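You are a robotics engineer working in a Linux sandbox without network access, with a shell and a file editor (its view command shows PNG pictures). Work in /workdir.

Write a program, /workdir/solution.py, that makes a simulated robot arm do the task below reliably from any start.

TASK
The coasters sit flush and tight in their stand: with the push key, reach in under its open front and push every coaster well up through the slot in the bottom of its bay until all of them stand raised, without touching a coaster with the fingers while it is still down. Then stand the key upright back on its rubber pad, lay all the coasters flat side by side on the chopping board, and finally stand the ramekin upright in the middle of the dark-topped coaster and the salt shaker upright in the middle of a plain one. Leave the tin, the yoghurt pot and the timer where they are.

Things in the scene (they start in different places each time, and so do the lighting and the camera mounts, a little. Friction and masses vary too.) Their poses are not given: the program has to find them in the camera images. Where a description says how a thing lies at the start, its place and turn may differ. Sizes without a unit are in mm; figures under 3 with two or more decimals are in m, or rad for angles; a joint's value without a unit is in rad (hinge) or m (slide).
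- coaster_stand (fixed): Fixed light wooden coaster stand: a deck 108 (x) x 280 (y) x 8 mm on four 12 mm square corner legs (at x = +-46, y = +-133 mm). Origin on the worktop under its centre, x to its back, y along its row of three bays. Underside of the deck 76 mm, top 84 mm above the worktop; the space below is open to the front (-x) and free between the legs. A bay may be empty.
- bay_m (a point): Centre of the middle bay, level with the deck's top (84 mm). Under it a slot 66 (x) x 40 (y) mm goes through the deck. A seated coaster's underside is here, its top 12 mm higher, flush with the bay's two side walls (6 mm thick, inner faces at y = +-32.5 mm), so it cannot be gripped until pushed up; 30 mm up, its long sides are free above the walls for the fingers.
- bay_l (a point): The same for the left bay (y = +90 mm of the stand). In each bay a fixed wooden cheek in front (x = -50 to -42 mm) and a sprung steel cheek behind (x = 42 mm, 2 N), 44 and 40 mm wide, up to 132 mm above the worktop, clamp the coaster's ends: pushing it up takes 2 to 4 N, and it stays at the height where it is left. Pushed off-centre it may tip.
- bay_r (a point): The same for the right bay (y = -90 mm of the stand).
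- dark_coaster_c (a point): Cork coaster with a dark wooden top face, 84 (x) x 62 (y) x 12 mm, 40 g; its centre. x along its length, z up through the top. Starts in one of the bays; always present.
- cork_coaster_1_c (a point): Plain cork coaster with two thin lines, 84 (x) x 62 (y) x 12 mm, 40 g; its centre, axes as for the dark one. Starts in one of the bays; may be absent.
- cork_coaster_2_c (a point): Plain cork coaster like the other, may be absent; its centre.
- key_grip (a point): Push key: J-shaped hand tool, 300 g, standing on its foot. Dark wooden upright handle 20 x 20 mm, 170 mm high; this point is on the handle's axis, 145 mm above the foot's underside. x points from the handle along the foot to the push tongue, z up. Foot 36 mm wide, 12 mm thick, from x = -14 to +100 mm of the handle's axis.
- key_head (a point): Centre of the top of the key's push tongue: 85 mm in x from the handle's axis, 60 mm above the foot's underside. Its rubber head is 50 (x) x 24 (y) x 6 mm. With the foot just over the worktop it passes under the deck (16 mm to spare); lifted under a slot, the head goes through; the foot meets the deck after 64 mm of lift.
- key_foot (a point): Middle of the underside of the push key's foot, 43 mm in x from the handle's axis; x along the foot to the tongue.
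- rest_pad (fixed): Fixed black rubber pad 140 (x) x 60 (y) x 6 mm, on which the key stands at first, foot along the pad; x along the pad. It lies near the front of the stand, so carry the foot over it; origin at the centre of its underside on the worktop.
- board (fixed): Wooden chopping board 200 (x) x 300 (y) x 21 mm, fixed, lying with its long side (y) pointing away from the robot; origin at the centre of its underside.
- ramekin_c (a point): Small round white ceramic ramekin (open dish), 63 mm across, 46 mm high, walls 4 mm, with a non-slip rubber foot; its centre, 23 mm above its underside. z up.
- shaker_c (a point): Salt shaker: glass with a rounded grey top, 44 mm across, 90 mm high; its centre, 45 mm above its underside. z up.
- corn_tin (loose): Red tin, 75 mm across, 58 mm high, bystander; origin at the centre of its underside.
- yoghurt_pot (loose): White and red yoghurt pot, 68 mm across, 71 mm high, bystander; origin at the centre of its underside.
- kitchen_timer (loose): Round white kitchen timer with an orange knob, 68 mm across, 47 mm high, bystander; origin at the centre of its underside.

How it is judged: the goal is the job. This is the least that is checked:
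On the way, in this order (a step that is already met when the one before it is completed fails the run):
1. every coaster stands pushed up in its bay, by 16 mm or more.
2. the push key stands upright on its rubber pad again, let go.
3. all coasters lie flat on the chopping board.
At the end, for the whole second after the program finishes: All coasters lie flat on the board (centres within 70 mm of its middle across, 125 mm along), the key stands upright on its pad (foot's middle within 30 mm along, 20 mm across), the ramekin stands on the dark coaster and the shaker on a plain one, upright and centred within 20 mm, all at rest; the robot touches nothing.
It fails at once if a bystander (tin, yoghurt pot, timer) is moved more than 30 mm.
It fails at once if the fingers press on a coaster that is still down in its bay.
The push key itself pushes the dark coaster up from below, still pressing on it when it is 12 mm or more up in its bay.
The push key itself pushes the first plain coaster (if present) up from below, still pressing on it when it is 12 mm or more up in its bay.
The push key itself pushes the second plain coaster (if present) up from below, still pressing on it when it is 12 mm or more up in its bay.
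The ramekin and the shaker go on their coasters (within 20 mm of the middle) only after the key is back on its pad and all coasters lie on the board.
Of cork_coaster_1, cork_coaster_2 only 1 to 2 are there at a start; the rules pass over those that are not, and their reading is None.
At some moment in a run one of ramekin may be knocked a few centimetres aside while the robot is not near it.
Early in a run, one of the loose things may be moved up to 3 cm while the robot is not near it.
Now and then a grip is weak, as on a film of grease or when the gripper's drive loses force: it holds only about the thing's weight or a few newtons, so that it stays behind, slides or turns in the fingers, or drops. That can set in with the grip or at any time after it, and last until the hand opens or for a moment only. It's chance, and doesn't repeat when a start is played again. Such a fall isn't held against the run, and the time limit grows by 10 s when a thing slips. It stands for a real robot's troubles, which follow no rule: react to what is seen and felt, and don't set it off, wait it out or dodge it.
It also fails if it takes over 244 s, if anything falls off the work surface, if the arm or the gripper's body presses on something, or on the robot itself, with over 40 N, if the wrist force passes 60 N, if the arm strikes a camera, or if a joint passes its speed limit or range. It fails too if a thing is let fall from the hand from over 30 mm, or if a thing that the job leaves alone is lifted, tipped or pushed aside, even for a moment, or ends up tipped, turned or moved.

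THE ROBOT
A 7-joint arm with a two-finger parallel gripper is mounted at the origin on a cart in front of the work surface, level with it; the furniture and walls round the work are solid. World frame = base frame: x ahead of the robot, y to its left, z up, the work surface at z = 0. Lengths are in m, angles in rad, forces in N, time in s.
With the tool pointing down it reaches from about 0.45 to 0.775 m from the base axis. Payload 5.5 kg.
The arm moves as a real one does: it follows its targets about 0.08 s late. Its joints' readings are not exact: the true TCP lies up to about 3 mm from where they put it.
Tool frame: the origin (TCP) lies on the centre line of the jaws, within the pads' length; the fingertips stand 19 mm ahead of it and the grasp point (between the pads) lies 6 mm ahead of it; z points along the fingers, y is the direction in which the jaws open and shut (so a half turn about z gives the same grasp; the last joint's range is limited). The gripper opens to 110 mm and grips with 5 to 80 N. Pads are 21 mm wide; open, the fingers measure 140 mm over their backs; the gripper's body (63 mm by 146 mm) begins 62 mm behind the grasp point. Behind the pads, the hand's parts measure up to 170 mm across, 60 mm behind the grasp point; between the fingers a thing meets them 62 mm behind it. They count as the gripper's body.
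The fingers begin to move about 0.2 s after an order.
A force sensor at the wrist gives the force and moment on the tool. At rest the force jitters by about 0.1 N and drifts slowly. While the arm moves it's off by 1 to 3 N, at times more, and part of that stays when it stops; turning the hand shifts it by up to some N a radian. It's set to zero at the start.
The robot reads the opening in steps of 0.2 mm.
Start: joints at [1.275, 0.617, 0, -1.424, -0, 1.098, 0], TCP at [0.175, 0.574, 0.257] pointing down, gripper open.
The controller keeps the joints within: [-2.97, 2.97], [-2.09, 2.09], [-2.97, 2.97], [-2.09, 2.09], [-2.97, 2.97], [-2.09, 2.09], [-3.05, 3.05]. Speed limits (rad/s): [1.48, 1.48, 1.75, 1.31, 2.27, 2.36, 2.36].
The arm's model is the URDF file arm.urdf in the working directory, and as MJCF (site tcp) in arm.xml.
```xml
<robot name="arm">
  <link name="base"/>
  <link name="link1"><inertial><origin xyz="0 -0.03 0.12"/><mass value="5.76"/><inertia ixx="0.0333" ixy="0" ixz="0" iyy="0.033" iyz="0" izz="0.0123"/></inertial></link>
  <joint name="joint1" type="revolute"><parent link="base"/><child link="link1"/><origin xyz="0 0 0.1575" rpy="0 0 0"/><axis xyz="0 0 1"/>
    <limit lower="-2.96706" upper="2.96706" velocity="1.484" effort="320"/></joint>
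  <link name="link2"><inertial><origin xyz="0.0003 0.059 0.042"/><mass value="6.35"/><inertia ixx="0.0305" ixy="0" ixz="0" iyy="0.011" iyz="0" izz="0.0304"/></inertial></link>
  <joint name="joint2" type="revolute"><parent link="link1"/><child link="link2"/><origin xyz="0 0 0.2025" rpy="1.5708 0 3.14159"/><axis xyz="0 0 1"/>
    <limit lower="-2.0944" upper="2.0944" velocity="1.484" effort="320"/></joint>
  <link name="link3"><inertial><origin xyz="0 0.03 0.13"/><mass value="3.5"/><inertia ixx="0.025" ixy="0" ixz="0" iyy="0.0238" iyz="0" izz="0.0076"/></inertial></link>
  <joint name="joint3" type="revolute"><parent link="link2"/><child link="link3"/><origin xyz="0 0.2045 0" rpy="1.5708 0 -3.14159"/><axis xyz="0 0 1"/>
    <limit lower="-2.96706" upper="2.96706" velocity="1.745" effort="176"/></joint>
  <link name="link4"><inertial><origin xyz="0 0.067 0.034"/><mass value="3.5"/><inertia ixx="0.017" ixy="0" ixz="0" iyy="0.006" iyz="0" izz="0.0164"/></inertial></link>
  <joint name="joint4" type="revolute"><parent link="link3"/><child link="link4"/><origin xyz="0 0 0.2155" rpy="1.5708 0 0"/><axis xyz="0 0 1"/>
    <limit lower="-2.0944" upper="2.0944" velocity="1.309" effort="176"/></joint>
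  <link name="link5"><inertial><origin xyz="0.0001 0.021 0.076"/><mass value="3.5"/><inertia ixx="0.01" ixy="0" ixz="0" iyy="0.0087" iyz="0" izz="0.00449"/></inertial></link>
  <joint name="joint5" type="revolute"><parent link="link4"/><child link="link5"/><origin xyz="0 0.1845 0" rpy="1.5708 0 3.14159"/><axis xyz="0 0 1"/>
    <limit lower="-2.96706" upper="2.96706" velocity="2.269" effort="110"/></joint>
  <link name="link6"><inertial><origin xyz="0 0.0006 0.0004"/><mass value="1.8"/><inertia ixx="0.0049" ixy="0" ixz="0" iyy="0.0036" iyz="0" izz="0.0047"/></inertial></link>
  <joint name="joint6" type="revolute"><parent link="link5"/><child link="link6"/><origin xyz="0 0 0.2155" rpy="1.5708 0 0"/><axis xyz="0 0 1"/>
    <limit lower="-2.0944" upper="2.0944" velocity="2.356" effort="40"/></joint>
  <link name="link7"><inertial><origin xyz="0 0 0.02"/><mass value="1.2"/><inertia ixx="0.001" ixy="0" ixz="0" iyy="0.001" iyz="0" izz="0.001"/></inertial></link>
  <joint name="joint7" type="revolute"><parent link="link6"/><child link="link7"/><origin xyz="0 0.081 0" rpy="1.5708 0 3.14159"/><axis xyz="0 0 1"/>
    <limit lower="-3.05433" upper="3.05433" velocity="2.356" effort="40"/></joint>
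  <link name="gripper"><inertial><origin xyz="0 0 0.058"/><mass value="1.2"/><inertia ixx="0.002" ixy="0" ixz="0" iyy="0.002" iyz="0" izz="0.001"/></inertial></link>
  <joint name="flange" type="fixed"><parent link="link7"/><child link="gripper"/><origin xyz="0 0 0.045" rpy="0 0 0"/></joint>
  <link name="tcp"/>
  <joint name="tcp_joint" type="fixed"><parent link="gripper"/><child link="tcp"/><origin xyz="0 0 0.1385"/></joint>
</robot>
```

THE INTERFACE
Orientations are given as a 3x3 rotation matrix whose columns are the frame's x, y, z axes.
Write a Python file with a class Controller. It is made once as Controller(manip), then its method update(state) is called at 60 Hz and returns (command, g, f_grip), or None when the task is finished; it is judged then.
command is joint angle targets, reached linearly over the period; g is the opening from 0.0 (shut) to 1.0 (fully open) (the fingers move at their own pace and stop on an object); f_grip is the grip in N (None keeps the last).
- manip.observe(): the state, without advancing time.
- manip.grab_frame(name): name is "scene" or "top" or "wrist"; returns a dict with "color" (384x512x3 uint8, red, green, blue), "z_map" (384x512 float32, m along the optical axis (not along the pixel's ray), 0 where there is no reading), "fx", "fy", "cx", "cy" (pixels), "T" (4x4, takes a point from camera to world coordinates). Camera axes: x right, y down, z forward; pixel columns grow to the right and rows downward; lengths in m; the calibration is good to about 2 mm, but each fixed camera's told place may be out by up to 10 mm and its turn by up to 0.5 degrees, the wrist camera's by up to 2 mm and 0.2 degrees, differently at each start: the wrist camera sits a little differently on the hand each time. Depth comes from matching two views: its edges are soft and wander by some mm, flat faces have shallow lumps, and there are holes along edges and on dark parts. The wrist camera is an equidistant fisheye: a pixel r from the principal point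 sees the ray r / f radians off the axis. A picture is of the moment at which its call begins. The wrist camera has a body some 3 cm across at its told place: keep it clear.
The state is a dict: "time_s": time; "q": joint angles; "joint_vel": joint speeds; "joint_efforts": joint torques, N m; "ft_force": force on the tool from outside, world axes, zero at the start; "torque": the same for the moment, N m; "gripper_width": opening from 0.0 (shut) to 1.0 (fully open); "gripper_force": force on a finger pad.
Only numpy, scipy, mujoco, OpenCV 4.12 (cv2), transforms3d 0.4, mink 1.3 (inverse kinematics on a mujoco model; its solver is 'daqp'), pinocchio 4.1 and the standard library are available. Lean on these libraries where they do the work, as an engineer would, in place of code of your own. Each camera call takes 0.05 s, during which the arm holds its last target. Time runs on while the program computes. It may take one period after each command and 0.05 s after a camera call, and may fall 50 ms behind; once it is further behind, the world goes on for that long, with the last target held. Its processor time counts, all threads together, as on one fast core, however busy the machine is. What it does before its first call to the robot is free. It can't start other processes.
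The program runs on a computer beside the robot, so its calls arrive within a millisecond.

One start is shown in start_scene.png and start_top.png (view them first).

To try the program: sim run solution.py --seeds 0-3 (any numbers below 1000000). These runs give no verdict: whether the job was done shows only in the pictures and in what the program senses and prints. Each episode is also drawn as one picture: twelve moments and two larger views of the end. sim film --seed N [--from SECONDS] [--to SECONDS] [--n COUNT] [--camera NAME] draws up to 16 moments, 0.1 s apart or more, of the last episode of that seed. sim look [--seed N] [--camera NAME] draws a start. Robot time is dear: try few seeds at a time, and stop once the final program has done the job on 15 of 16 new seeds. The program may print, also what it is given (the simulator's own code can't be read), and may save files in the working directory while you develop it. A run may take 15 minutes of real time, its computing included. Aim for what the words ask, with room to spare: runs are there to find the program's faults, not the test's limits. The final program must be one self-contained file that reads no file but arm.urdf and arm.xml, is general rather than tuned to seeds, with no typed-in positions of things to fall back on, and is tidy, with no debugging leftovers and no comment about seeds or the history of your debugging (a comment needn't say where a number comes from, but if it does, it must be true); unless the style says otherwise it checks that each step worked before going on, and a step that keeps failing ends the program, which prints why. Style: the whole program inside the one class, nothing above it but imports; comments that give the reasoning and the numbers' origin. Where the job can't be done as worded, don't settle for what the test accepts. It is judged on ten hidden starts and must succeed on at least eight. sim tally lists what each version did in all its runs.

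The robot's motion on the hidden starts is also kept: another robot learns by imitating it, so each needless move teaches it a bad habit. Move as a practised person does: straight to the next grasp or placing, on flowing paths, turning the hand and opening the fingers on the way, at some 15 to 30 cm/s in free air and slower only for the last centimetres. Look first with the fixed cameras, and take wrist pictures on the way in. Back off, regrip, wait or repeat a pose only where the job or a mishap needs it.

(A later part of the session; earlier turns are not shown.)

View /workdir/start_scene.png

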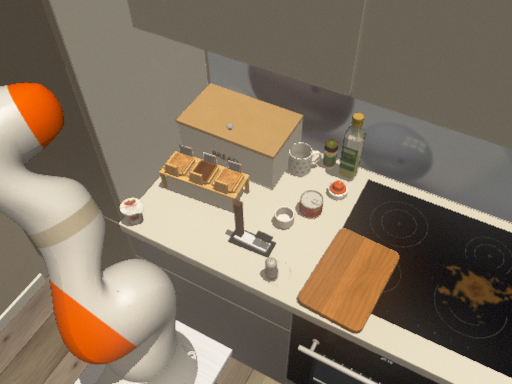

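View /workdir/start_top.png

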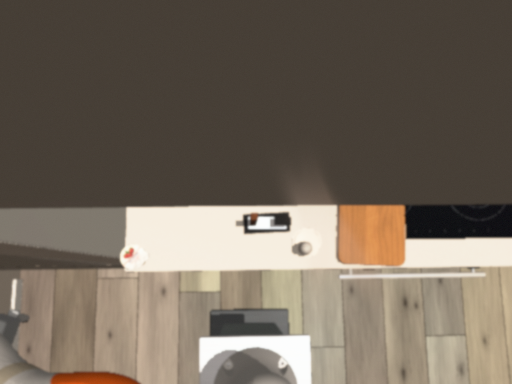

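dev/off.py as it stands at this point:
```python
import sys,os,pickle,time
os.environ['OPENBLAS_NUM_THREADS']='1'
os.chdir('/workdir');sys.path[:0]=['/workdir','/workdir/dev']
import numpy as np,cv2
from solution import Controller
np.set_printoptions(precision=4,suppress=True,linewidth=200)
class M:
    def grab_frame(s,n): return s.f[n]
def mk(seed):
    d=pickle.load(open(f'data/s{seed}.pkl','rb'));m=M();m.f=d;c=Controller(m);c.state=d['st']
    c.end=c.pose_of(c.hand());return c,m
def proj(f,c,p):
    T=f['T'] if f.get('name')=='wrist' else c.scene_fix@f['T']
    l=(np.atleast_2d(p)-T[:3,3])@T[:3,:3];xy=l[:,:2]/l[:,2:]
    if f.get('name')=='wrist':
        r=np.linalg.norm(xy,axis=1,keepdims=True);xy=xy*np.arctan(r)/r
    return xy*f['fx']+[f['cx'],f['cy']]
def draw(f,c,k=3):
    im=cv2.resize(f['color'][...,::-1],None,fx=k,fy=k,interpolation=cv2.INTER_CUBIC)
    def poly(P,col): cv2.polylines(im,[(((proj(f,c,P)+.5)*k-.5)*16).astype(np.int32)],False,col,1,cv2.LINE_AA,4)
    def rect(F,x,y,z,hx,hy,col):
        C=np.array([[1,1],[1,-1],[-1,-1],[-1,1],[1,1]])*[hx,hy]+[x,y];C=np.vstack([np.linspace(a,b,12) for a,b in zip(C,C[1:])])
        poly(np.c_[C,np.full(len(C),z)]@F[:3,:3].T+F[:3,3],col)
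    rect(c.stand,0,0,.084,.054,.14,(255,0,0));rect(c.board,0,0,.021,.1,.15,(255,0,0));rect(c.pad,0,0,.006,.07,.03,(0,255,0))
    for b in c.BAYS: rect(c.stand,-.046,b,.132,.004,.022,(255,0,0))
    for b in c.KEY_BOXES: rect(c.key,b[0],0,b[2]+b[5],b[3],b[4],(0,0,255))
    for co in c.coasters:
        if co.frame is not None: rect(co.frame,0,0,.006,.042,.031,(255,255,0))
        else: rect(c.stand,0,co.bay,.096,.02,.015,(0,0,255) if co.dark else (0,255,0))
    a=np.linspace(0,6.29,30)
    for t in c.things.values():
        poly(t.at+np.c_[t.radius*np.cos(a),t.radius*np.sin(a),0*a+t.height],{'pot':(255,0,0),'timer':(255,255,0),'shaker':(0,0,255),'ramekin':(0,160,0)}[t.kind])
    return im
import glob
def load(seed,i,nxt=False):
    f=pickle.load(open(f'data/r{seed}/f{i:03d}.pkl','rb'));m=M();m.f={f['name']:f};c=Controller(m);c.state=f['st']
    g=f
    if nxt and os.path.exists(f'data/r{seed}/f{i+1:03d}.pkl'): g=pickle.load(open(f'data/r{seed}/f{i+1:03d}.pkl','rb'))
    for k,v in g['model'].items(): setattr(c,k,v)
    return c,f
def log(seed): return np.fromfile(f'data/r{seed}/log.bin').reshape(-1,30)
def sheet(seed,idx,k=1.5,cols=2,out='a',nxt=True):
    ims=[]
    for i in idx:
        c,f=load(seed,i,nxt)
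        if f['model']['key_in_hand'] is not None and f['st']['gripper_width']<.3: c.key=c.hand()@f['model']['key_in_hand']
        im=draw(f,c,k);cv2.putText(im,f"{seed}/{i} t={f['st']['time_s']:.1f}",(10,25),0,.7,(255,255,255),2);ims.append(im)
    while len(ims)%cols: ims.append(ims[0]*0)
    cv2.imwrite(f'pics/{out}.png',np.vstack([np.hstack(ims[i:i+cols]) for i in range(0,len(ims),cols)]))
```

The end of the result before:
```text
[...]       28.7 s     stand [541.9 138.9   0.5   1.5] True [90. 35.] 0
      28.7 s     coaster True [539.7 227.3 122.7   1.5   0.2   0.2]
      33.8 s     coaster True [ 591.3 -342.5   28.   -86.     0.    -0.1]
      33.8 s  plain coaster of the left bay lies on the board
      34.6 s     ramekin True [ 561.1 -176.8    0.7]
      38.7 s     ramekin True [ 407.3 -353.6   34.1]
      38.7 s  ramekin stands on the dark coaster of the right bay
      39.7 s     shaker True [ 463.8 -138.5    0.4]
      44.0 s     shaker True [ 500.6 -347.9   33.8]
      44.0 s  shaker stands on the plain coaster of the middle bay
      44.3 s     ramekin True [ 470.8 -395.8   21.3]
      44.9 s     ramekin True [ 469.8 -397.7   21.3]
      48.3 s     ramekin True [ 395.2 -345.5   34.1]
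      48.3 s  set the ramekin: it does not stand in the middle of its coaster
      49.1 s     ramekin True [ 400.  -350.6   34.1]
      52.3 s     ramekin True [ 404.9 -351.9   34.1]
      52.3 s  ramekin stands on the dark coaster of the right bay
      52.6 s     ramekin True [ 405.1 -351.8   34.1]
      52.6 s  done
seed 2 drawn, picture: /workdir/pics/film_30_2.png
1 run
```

```bash
cd /workdir; sim film --seed 2 --from 38 --to 49 --n 16; cd dev; python3 -c "
from off import *
n=len(glob.glob('data/r2/f*'))
sheet(2,range(n-12,n),1,3)"
```

View /workdir/pics/a.png

View /workdir/pics/film_30_2.png

```text
picture: /workdir/pics/part_0_2.png
```

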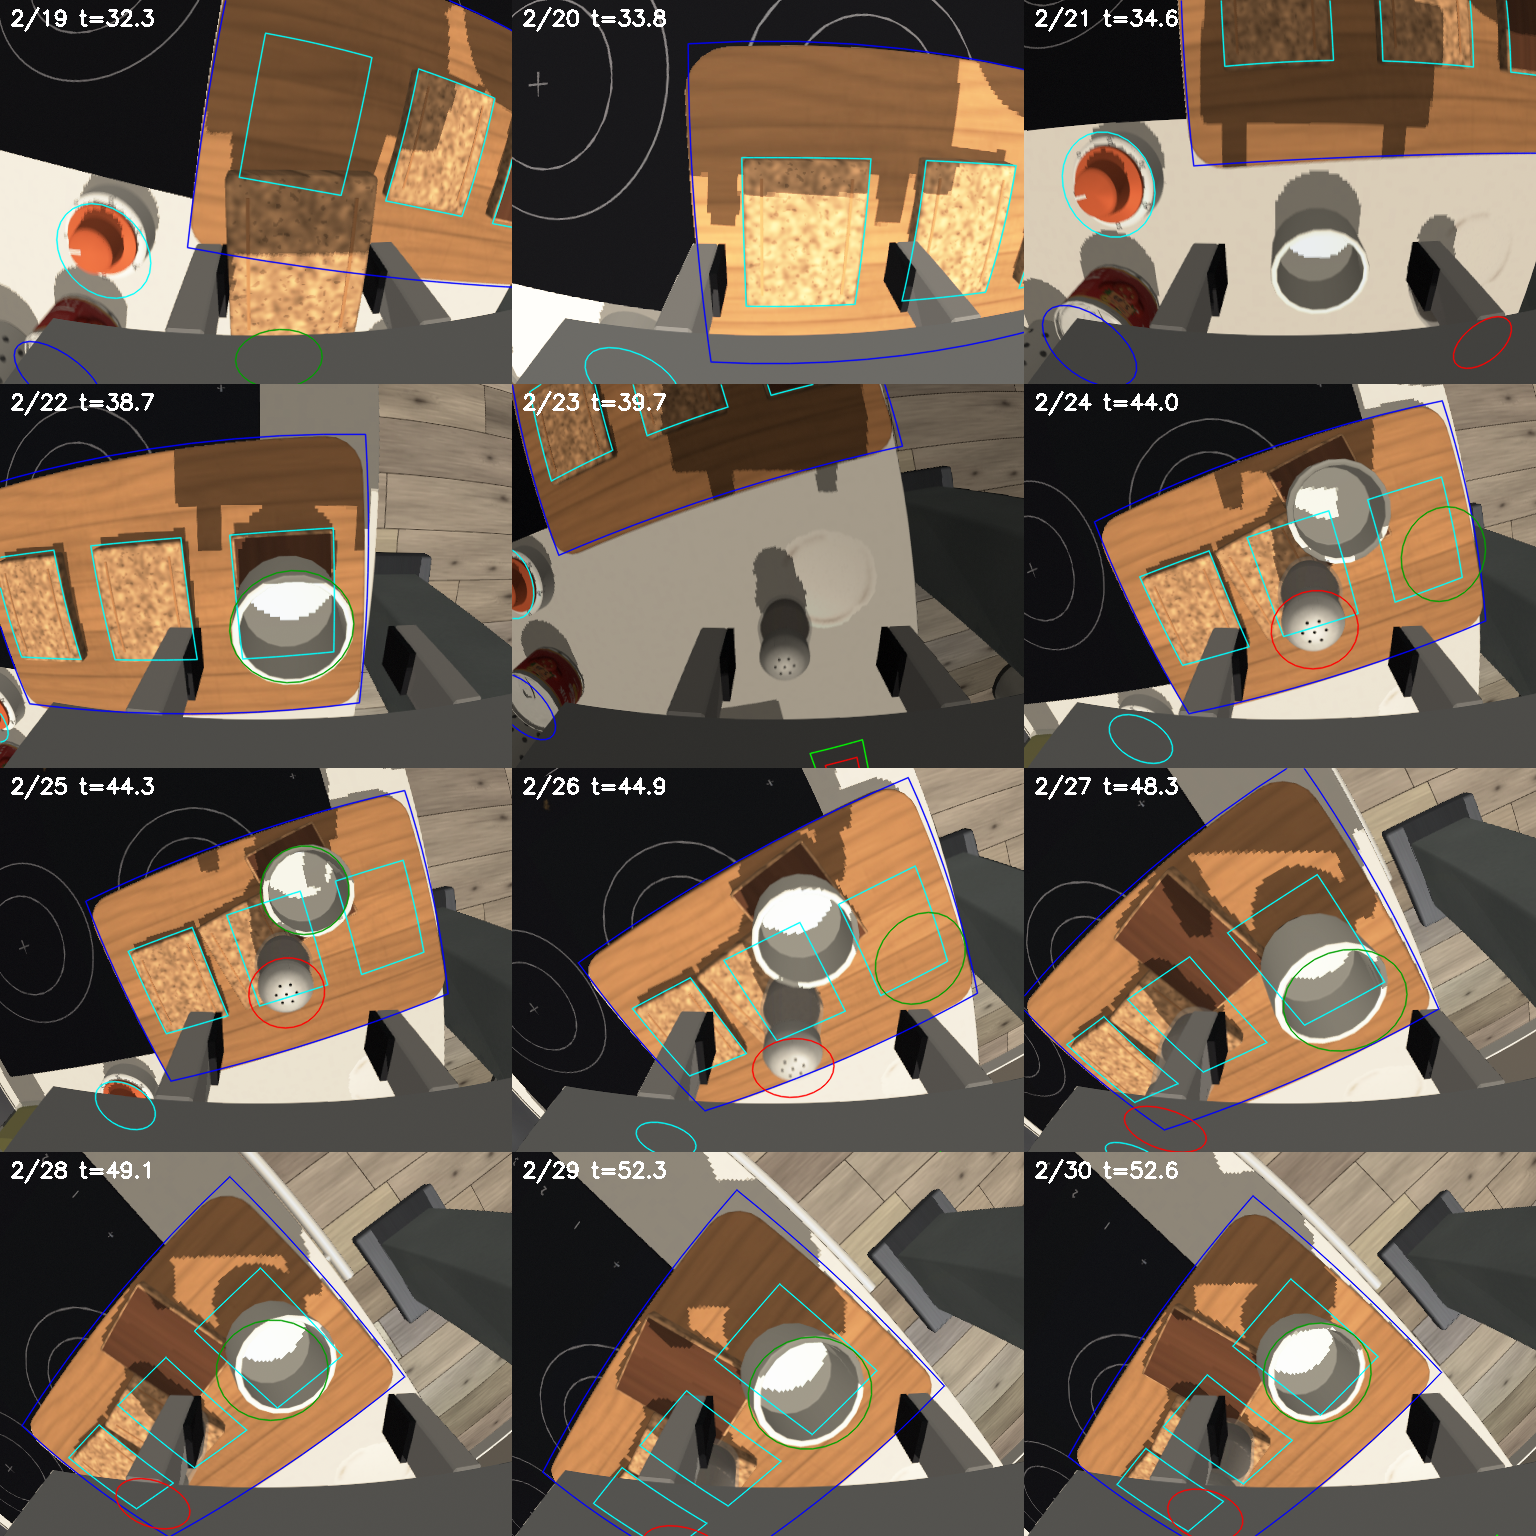

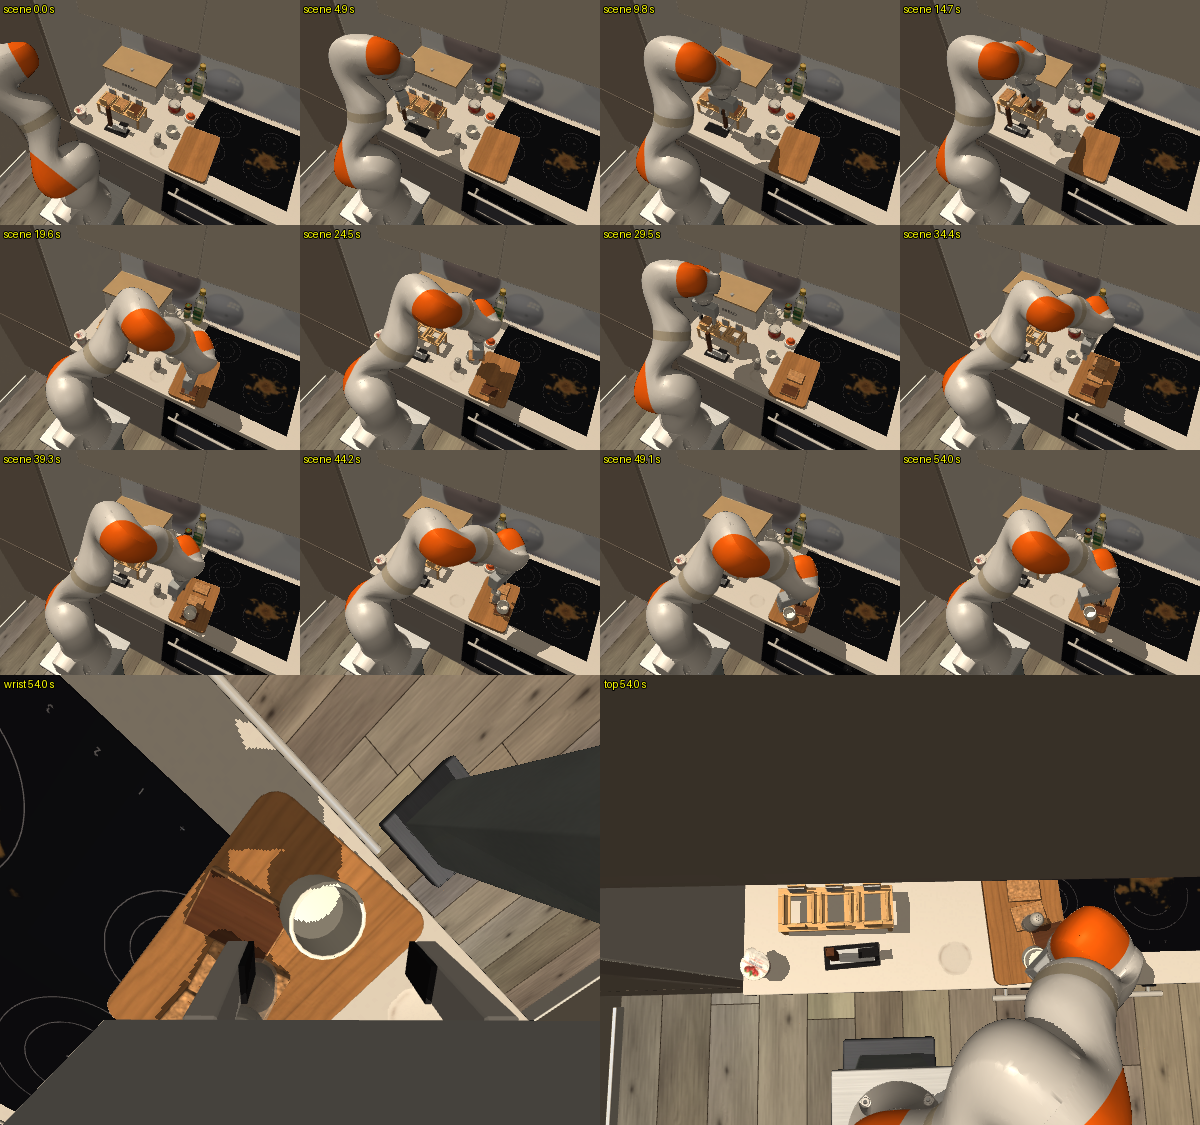

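View /workdir/pics/part_0_2.png

```bash
cd /workdir; sim film --seed 2 --from 38.8 --to 41.8 --n 16 --camera top; cd dev;  python3 -c "
from off import *
L=log(2);np.set_printoptions(precision=1)
k=(L[:,0]>33.5)&(L[:,0]<44)
print(np.c_[L[k,0],L[k,1:4]*1000,L[k,4:7]*57.3,L[k,21:24],L[k,27:]][::8])"
```

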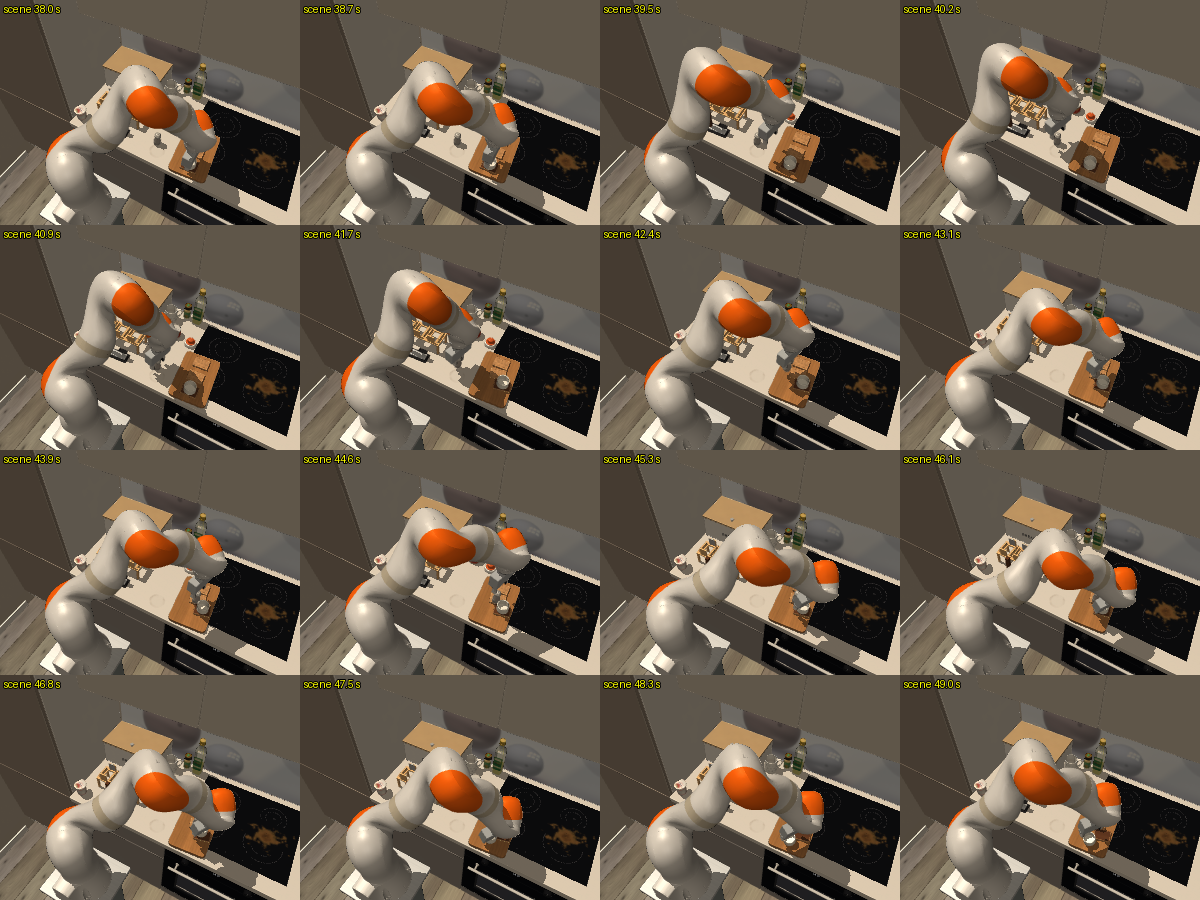

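```text
picture: /workdir/pics/part_1_2.png
[[  33.5  591.5 -340.6 ...   75.7    0.    76. ]
 [  33.6  591.5 -340.6 ...   75.9    0.    76. ]
 [  33.8  591.5 -340.6 ...   76.1    0.    76. ]
 ...
 [  43.7  499.6 -348.5 ...   68.     0.    68. ]
 [  43.9  499.6 -348.5 ...   68.     0.    68. ]
 [  44.   499.6 -348.5 ...   68.     0.    68. ]]
```

View /workdir/pics/part_1_2.png

```bash
cd /workdir/dev; sed -i 's/linewidth=200)/linewidth=200,threshold=100000)/' off.py;  python3 -c "
from off import *
L=log(2);np.set_printoptions(precision=1)
k=(L[:,0]>33.5)&(L[:,0]<44)
print(np.c_[L[k,0],L[k,1:4]*1000,L[k,4:7]*57.3,L[k,21:24],L[k,27:]][::8])"
```

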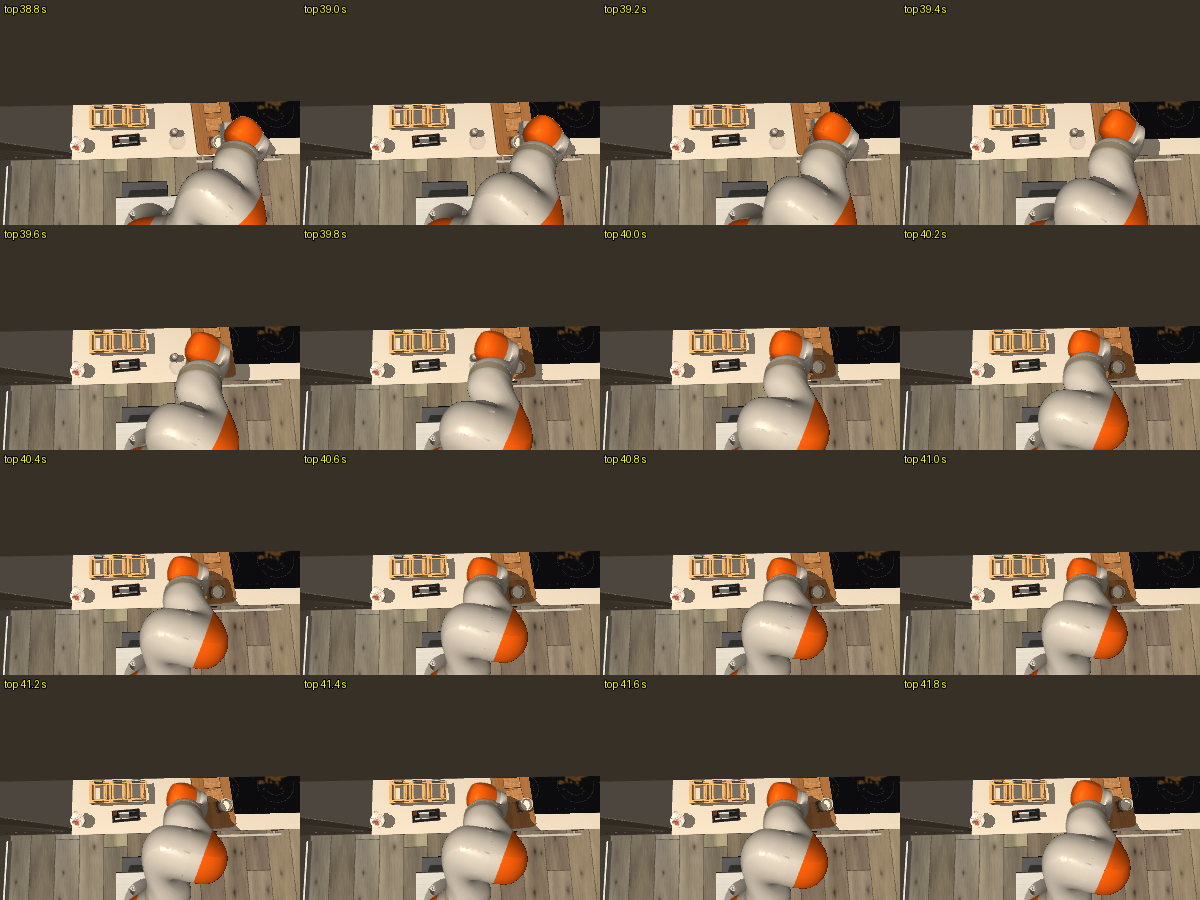

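```text
[[  33.5  591.5 -340.6   48.3  -85.9    0.     0.    -0.6   -0.2   -0.8   75.7    0.    76. ]
 [  33.6  591.5 -340.6   64.   -85.9    0.     0.    -0.7    0.3   -1.6   75.9    0.    76. ]
 [  33.8  591.5 -340.6   84.2  -85.9    0.     0.    -2.1   -0.2   -0.5   76.1    0.    76. ]
 [  34.   590.9 -337.   100.1  -86.     0.     0.     0.4   -2.2   -1.3   76.1    0.    87. ]
 [  34.1  587.4 -318.1  110.5  -86.5    0.     0.     1.    -1.4    1.7   82.4    0.    87. ]
 [  34.2  581.5 -285.5  116.9  -87.3    0.     0.     1.6   -2.     0.5   86.7    0.    87. ]
 [  34.4  575.1 -250.4  118.1  -88.1    0.     0.    -1.6    0.4    2.5   87.1    0.    87. ]
 [  34.5  568.7 -215.6  114.   -89.     0.     0.     0.3    0.8   -0.3   87.1    0.    87. ]
 [  34.7  563.5 -186.9  106.1  -89.7    0.     0.    -1.3    6.4   -2.7   87.1    0.    87. ]
 [  34.8  561.2 -175.2   97.5  -90.     0.     0.    -0.2    1.6    0.8   87.1    0.    87. ]
 [  35.   561.1 -175.6   84.2  -90.     0.     0.    -0.8    1.1    1.    87.1    0.    87. ]
 [  35.1  561.1 -176.7   67.8  -90.     0.     0.    -0.7   -0.    -0.3   87.1    0.    87. ]
 [  35.2  561.1 -176.8   54.7  -90.     0.     0.     0.5   -1.    -0.1   87.1    0.    87. ]
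 [  35.4  561.1 -176.8   45.8  -90.     0.     0.    -0.2    0.3   -1.1   87.1    0.    87. ]
 [  35.5  561.1 -176.8   41.5  -90.     0.     0.    -0.5    0.1   -0.4   87.1    0.    87. ]
 [  35.6  561.1 -176.8   40.7  -90.     0.     0.    -0.1    0.2   -0.7   87.1    0.     0. ]
 [  35.8  561.1 -176.8   40.7  -90.     0.     0.    -0.2    0.     0.1   87.1    0.     0. ]
 [  35.9  561.1 -176.8   40.7  -90.     0.     0.     0.3   -0.1    0.2   63.1   16.     0. ]
 [  36.   561.1 -176.8   41.7  -90.     0.     0.    -0.2    0.2   -1.6   63.1   16.     0. ]
 [  36.1  561.1 -176.8   48.   -90.     0.     0.    -0.2    0.4   -2.6   63.1   16.     0. ]
 [  36.3  560.7 -177.2   59.8  -90.     0.     0.    -1.     1.    -2.7   63.1   16.     0. ]
 [  36.4  554.5 -184.5   73.8  -90.     0.     0.     1.2    1.    -3.    63.1   16.     0. ]
 [  36.5  537.7 -203.8   88.7  -90.     0.     0.     1.5    2.7   -0.8   63.1   16.     0. ]
 [  36.7  516.  -228.8  100.7  -90.     0.     0.    -0.8   -0.1   -1.    63.1   16.     0. ]
 [  36.8  493.4 -254.9  108.6  -90.     0.     0.     1.2    1.2   -0.8   63.1   16.     0. ]
 [  37.   470.4 -281.4  113.3  -90.     0.     0.    -1.2    1.4   -2.    63.1   16.     0. ]
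 [  37.1  447.2 -308.1  114.3  -90.     0.     0.     1.3    0.8   -0.4   63.1   16.     0. ]
 [  37.2  425.  -333.7  110.   -90.     0.     0.    -0.6   -0.5   -2.2   63.1   16.     0. ]
 [  37.4  410.7 -350.1   99.9  -90.     0.     0.    -1.7    0.5    0.3   63.1   16.     0. ]
 [  37.5  407.3 -354.1   88.4  -90.     0.     0.    -1.8   -1.2   -1.2   63.1   16.     0. ]
 [  37.6  407.3 -354.1   80.6  -90.     0.     0.    -0.1    0.3   -1.2   63.1   16.     0. ]
 [  37.8  407.3 -354.1   76.   -90.     0.     0.    -0.     0.3   -2.1   63.1   16.     0. ]
 [  37.9  407.3 -354.1   74.2  -90.     0.     0.    -0.2   -0.2   -1.4   63.1   16.     0. ]
 [  38.   407.3 -354.1   74.1  -90.     0.     0.    -0.3   -0.    -1.2   63.1   16.    87. ]
 [  38.1  407.3 -354.1   74.1  -90.     0.     0.    -0.1   -0.1    0.3   67.9    0.    87. ]
 [  38.3  407.3 -354.1   76.5  -90.     0.     0.    -0.8   -0.5   -0.6   85.7    0.    87. ]
 [  38.4  407.3 -354.1   88.4  -90.     0.     0.    -0.1   -0.3   -2.1   86.9    0.    87. ]
 [  38.5  407.3 -354.1  108.3  -90.     0.     0.    -0.4    0.6   -1.4   87.1    0.    87. ]
 [  38.7  407.3 -354.1  128.7  -90.     0.     0.    -0.6    0.4   -0.8   87.1    0.    68. ]
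 [  38.9  408.4 -349.2  144.   -90.4    0.     0.    -1.2   -1.5   -0.6   87.1    0.    68. ]
 [  39.   413.1 -328.4  154.8  -91.8    0.     0.    -1.1   -2.4    0.5   75.1    0.    68. ]
 [  39.1  420.4 -295.7  162.9  -94.1    0.     0.     0.7   -0.8    0.2   68.4    0.    68. ]
 [  39.3  428.2 -261.   166.3  -96.6    0.     0.    -0.7    1.    -0.7   68.     0.    68. ]
 [  39.4  436.1 -226.   165.9  -99.     0.     0.     0.1    0.9    0.8   68.     0.    68. ]
 [  39.5  443.8 -191.5  161.2 -101.5    0.     0.     0.     1.9    0.2   68.     0.    68. ]
 [  39.7  450.8 -160.5  152.4 -103.7    0.     0.     0.7   -0.7   -0.3   68.     0.    68. ]
 [  39.9  455.3 -143.9  143.9 -104.8    0.     0.    -0.1    0.4    0.3   68.     0.    68. ]
 [  40.   459.4 -140.1  131.9 -105.     0.     0.    -0.3    1.3    0.7   68.     0.    68. ]
 [  40.1  463.  -138.7  115.1 -105.     0.     0.    -0.6    0.4    1.    68.     0.    68. ]
 [  40.2  463.8 -138.5   99.3 -105.     0.     0.     0.7    0.7   -0.5   68.     0.    68. ]
 [  40.4  463.8 -138.5   84.2 -105.     0.     0.     0.1    0.3   -0.3   68.     0.    68. ]
 [  40.5  463.8 -138.5   71.8 -105.     0.     0.    -0.6    0.2   -0.3   68.     0.    68. ]
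 [  40.6  463.8 -138.5   64.  -105.     0.     0.    -0.1    0.5   -0.7   68.     0.    68. ]
 [  40.8  463.8 -138.5   60.8 -105.     0.     0.     0.4    0.3   -0.3   68.     0.    68. ]
 [  40.9  463.8 -138.5   60.4 -105.     0.     0.     0.     0.5   -0.4   68.     0.     0. ]
 [  41.   463.8 -138.5   60.4 -105.     0.     0.    -0.3    0.3   -0.    63.1    0.     0. ]
 [  41.2  463.8 -138.5   60.4 -105.     0.     0.    -0.3    0.3   -1.    37.8   15.8    0. ]
 [  41.3  463.8 -138.5   61.8 -105.     0.     0.    -0.4    0.2   -1.3   37.8   15.7    0. ]
 [  41.5  463.8 -138.5   68.9 -105.     0.     0.    -0.3    0.    -2.4   37.8   15.7    0. ]
 [  41.6  463.9 -139.4   81.1 -105.     0.     0.     0.    -0.1   -1.5   37.8   15.7    0. ]
 [  41.7  465.9 -150.8   95.5 -105.     0.     0.    -1.     2.7   -1.1   37.8   15.7    0. ]
 [  41.9  470.4 -177.5  110.2 -105.     0.     0.    -1.5    2.5   -2.1   37.8   15.7    0. ]
 [  42.   476.1 -210.5  121.4 -105.     0.     0.    -0.2    0.8   -0.1   37.8   15.7    0. ]
 [  42.1  481.9 -244.8  128.5 -105.     0.     0.    -0.5    0.7   -0.5   37.8   15.7    0. ]
 [  42.2  487.8 -279.5  132.  -105.     0.     0.     0.9   -1.2   -0.1   37.8   15.7    0. ]
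 [  42.4  493.7 -313.9  130.4 -105.     0.     0.     0.7   -1.5    0.2   37.8   15.7    0. ]
 [  42.5  498.1 -339.6  122.3 -105.     0.     0.     0.7   -2.     0.4   37.8   15.7    0. ]
 [  42.6  499.5 -348.2  110.7 -105.     0.     0.     0.    -3.9   -1.3   37.8   15.7    0. ]
 [  42.8  499.6 -348.5  101.9 -105.     0.     0.    -0.4   -0.2   -1.5   37.8   15.7    0. ]
 [  42.9  499.6 -348.5   96.6 -105.     0.     0.     0.2    0.    -1.2   37.8   15.7    0. ]
 [  43.   499.6 -348.5   94.1 -105.     0.     0.     0.     0.1   -1.1   37.8   15.7    0. ]
 [  43.2  499.6 -348.5   93.8 -105.     0.     0.    -0.2   -0.1   -0.8   37.8   15.7   68. ]
 [  43.3  499.6 -348.5   93.8 -105.     0.     0.    -0.2   -0.1   -0.7   37.8   15.7   68. ]
 [  43.5  499.6 -348.5   94.9 -105.     0.     0.    -0.3    0.3   -0.1   64.1    0.    68. ]
 [  43.6  499.6 -348.5  104.1 -105.     0.     0.     0.1   -0.4   -1.3   67.9    0.    68. ]
 [  43.7  499.6 -348.5  122.8 -105.     0.     0.    -0.5    0.9    0.1   68.     0.    68. ]
 [  43.9  499.6 -348.5  143.9 -105.     0.     0.    -0.3    0.2   -0.7   68.     0.    68. ]
 [  44.   499.6 -348.5  165.  -105.     0.     0.     0.3   -0.3   -0.3   68.     0.    68. ]]
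```

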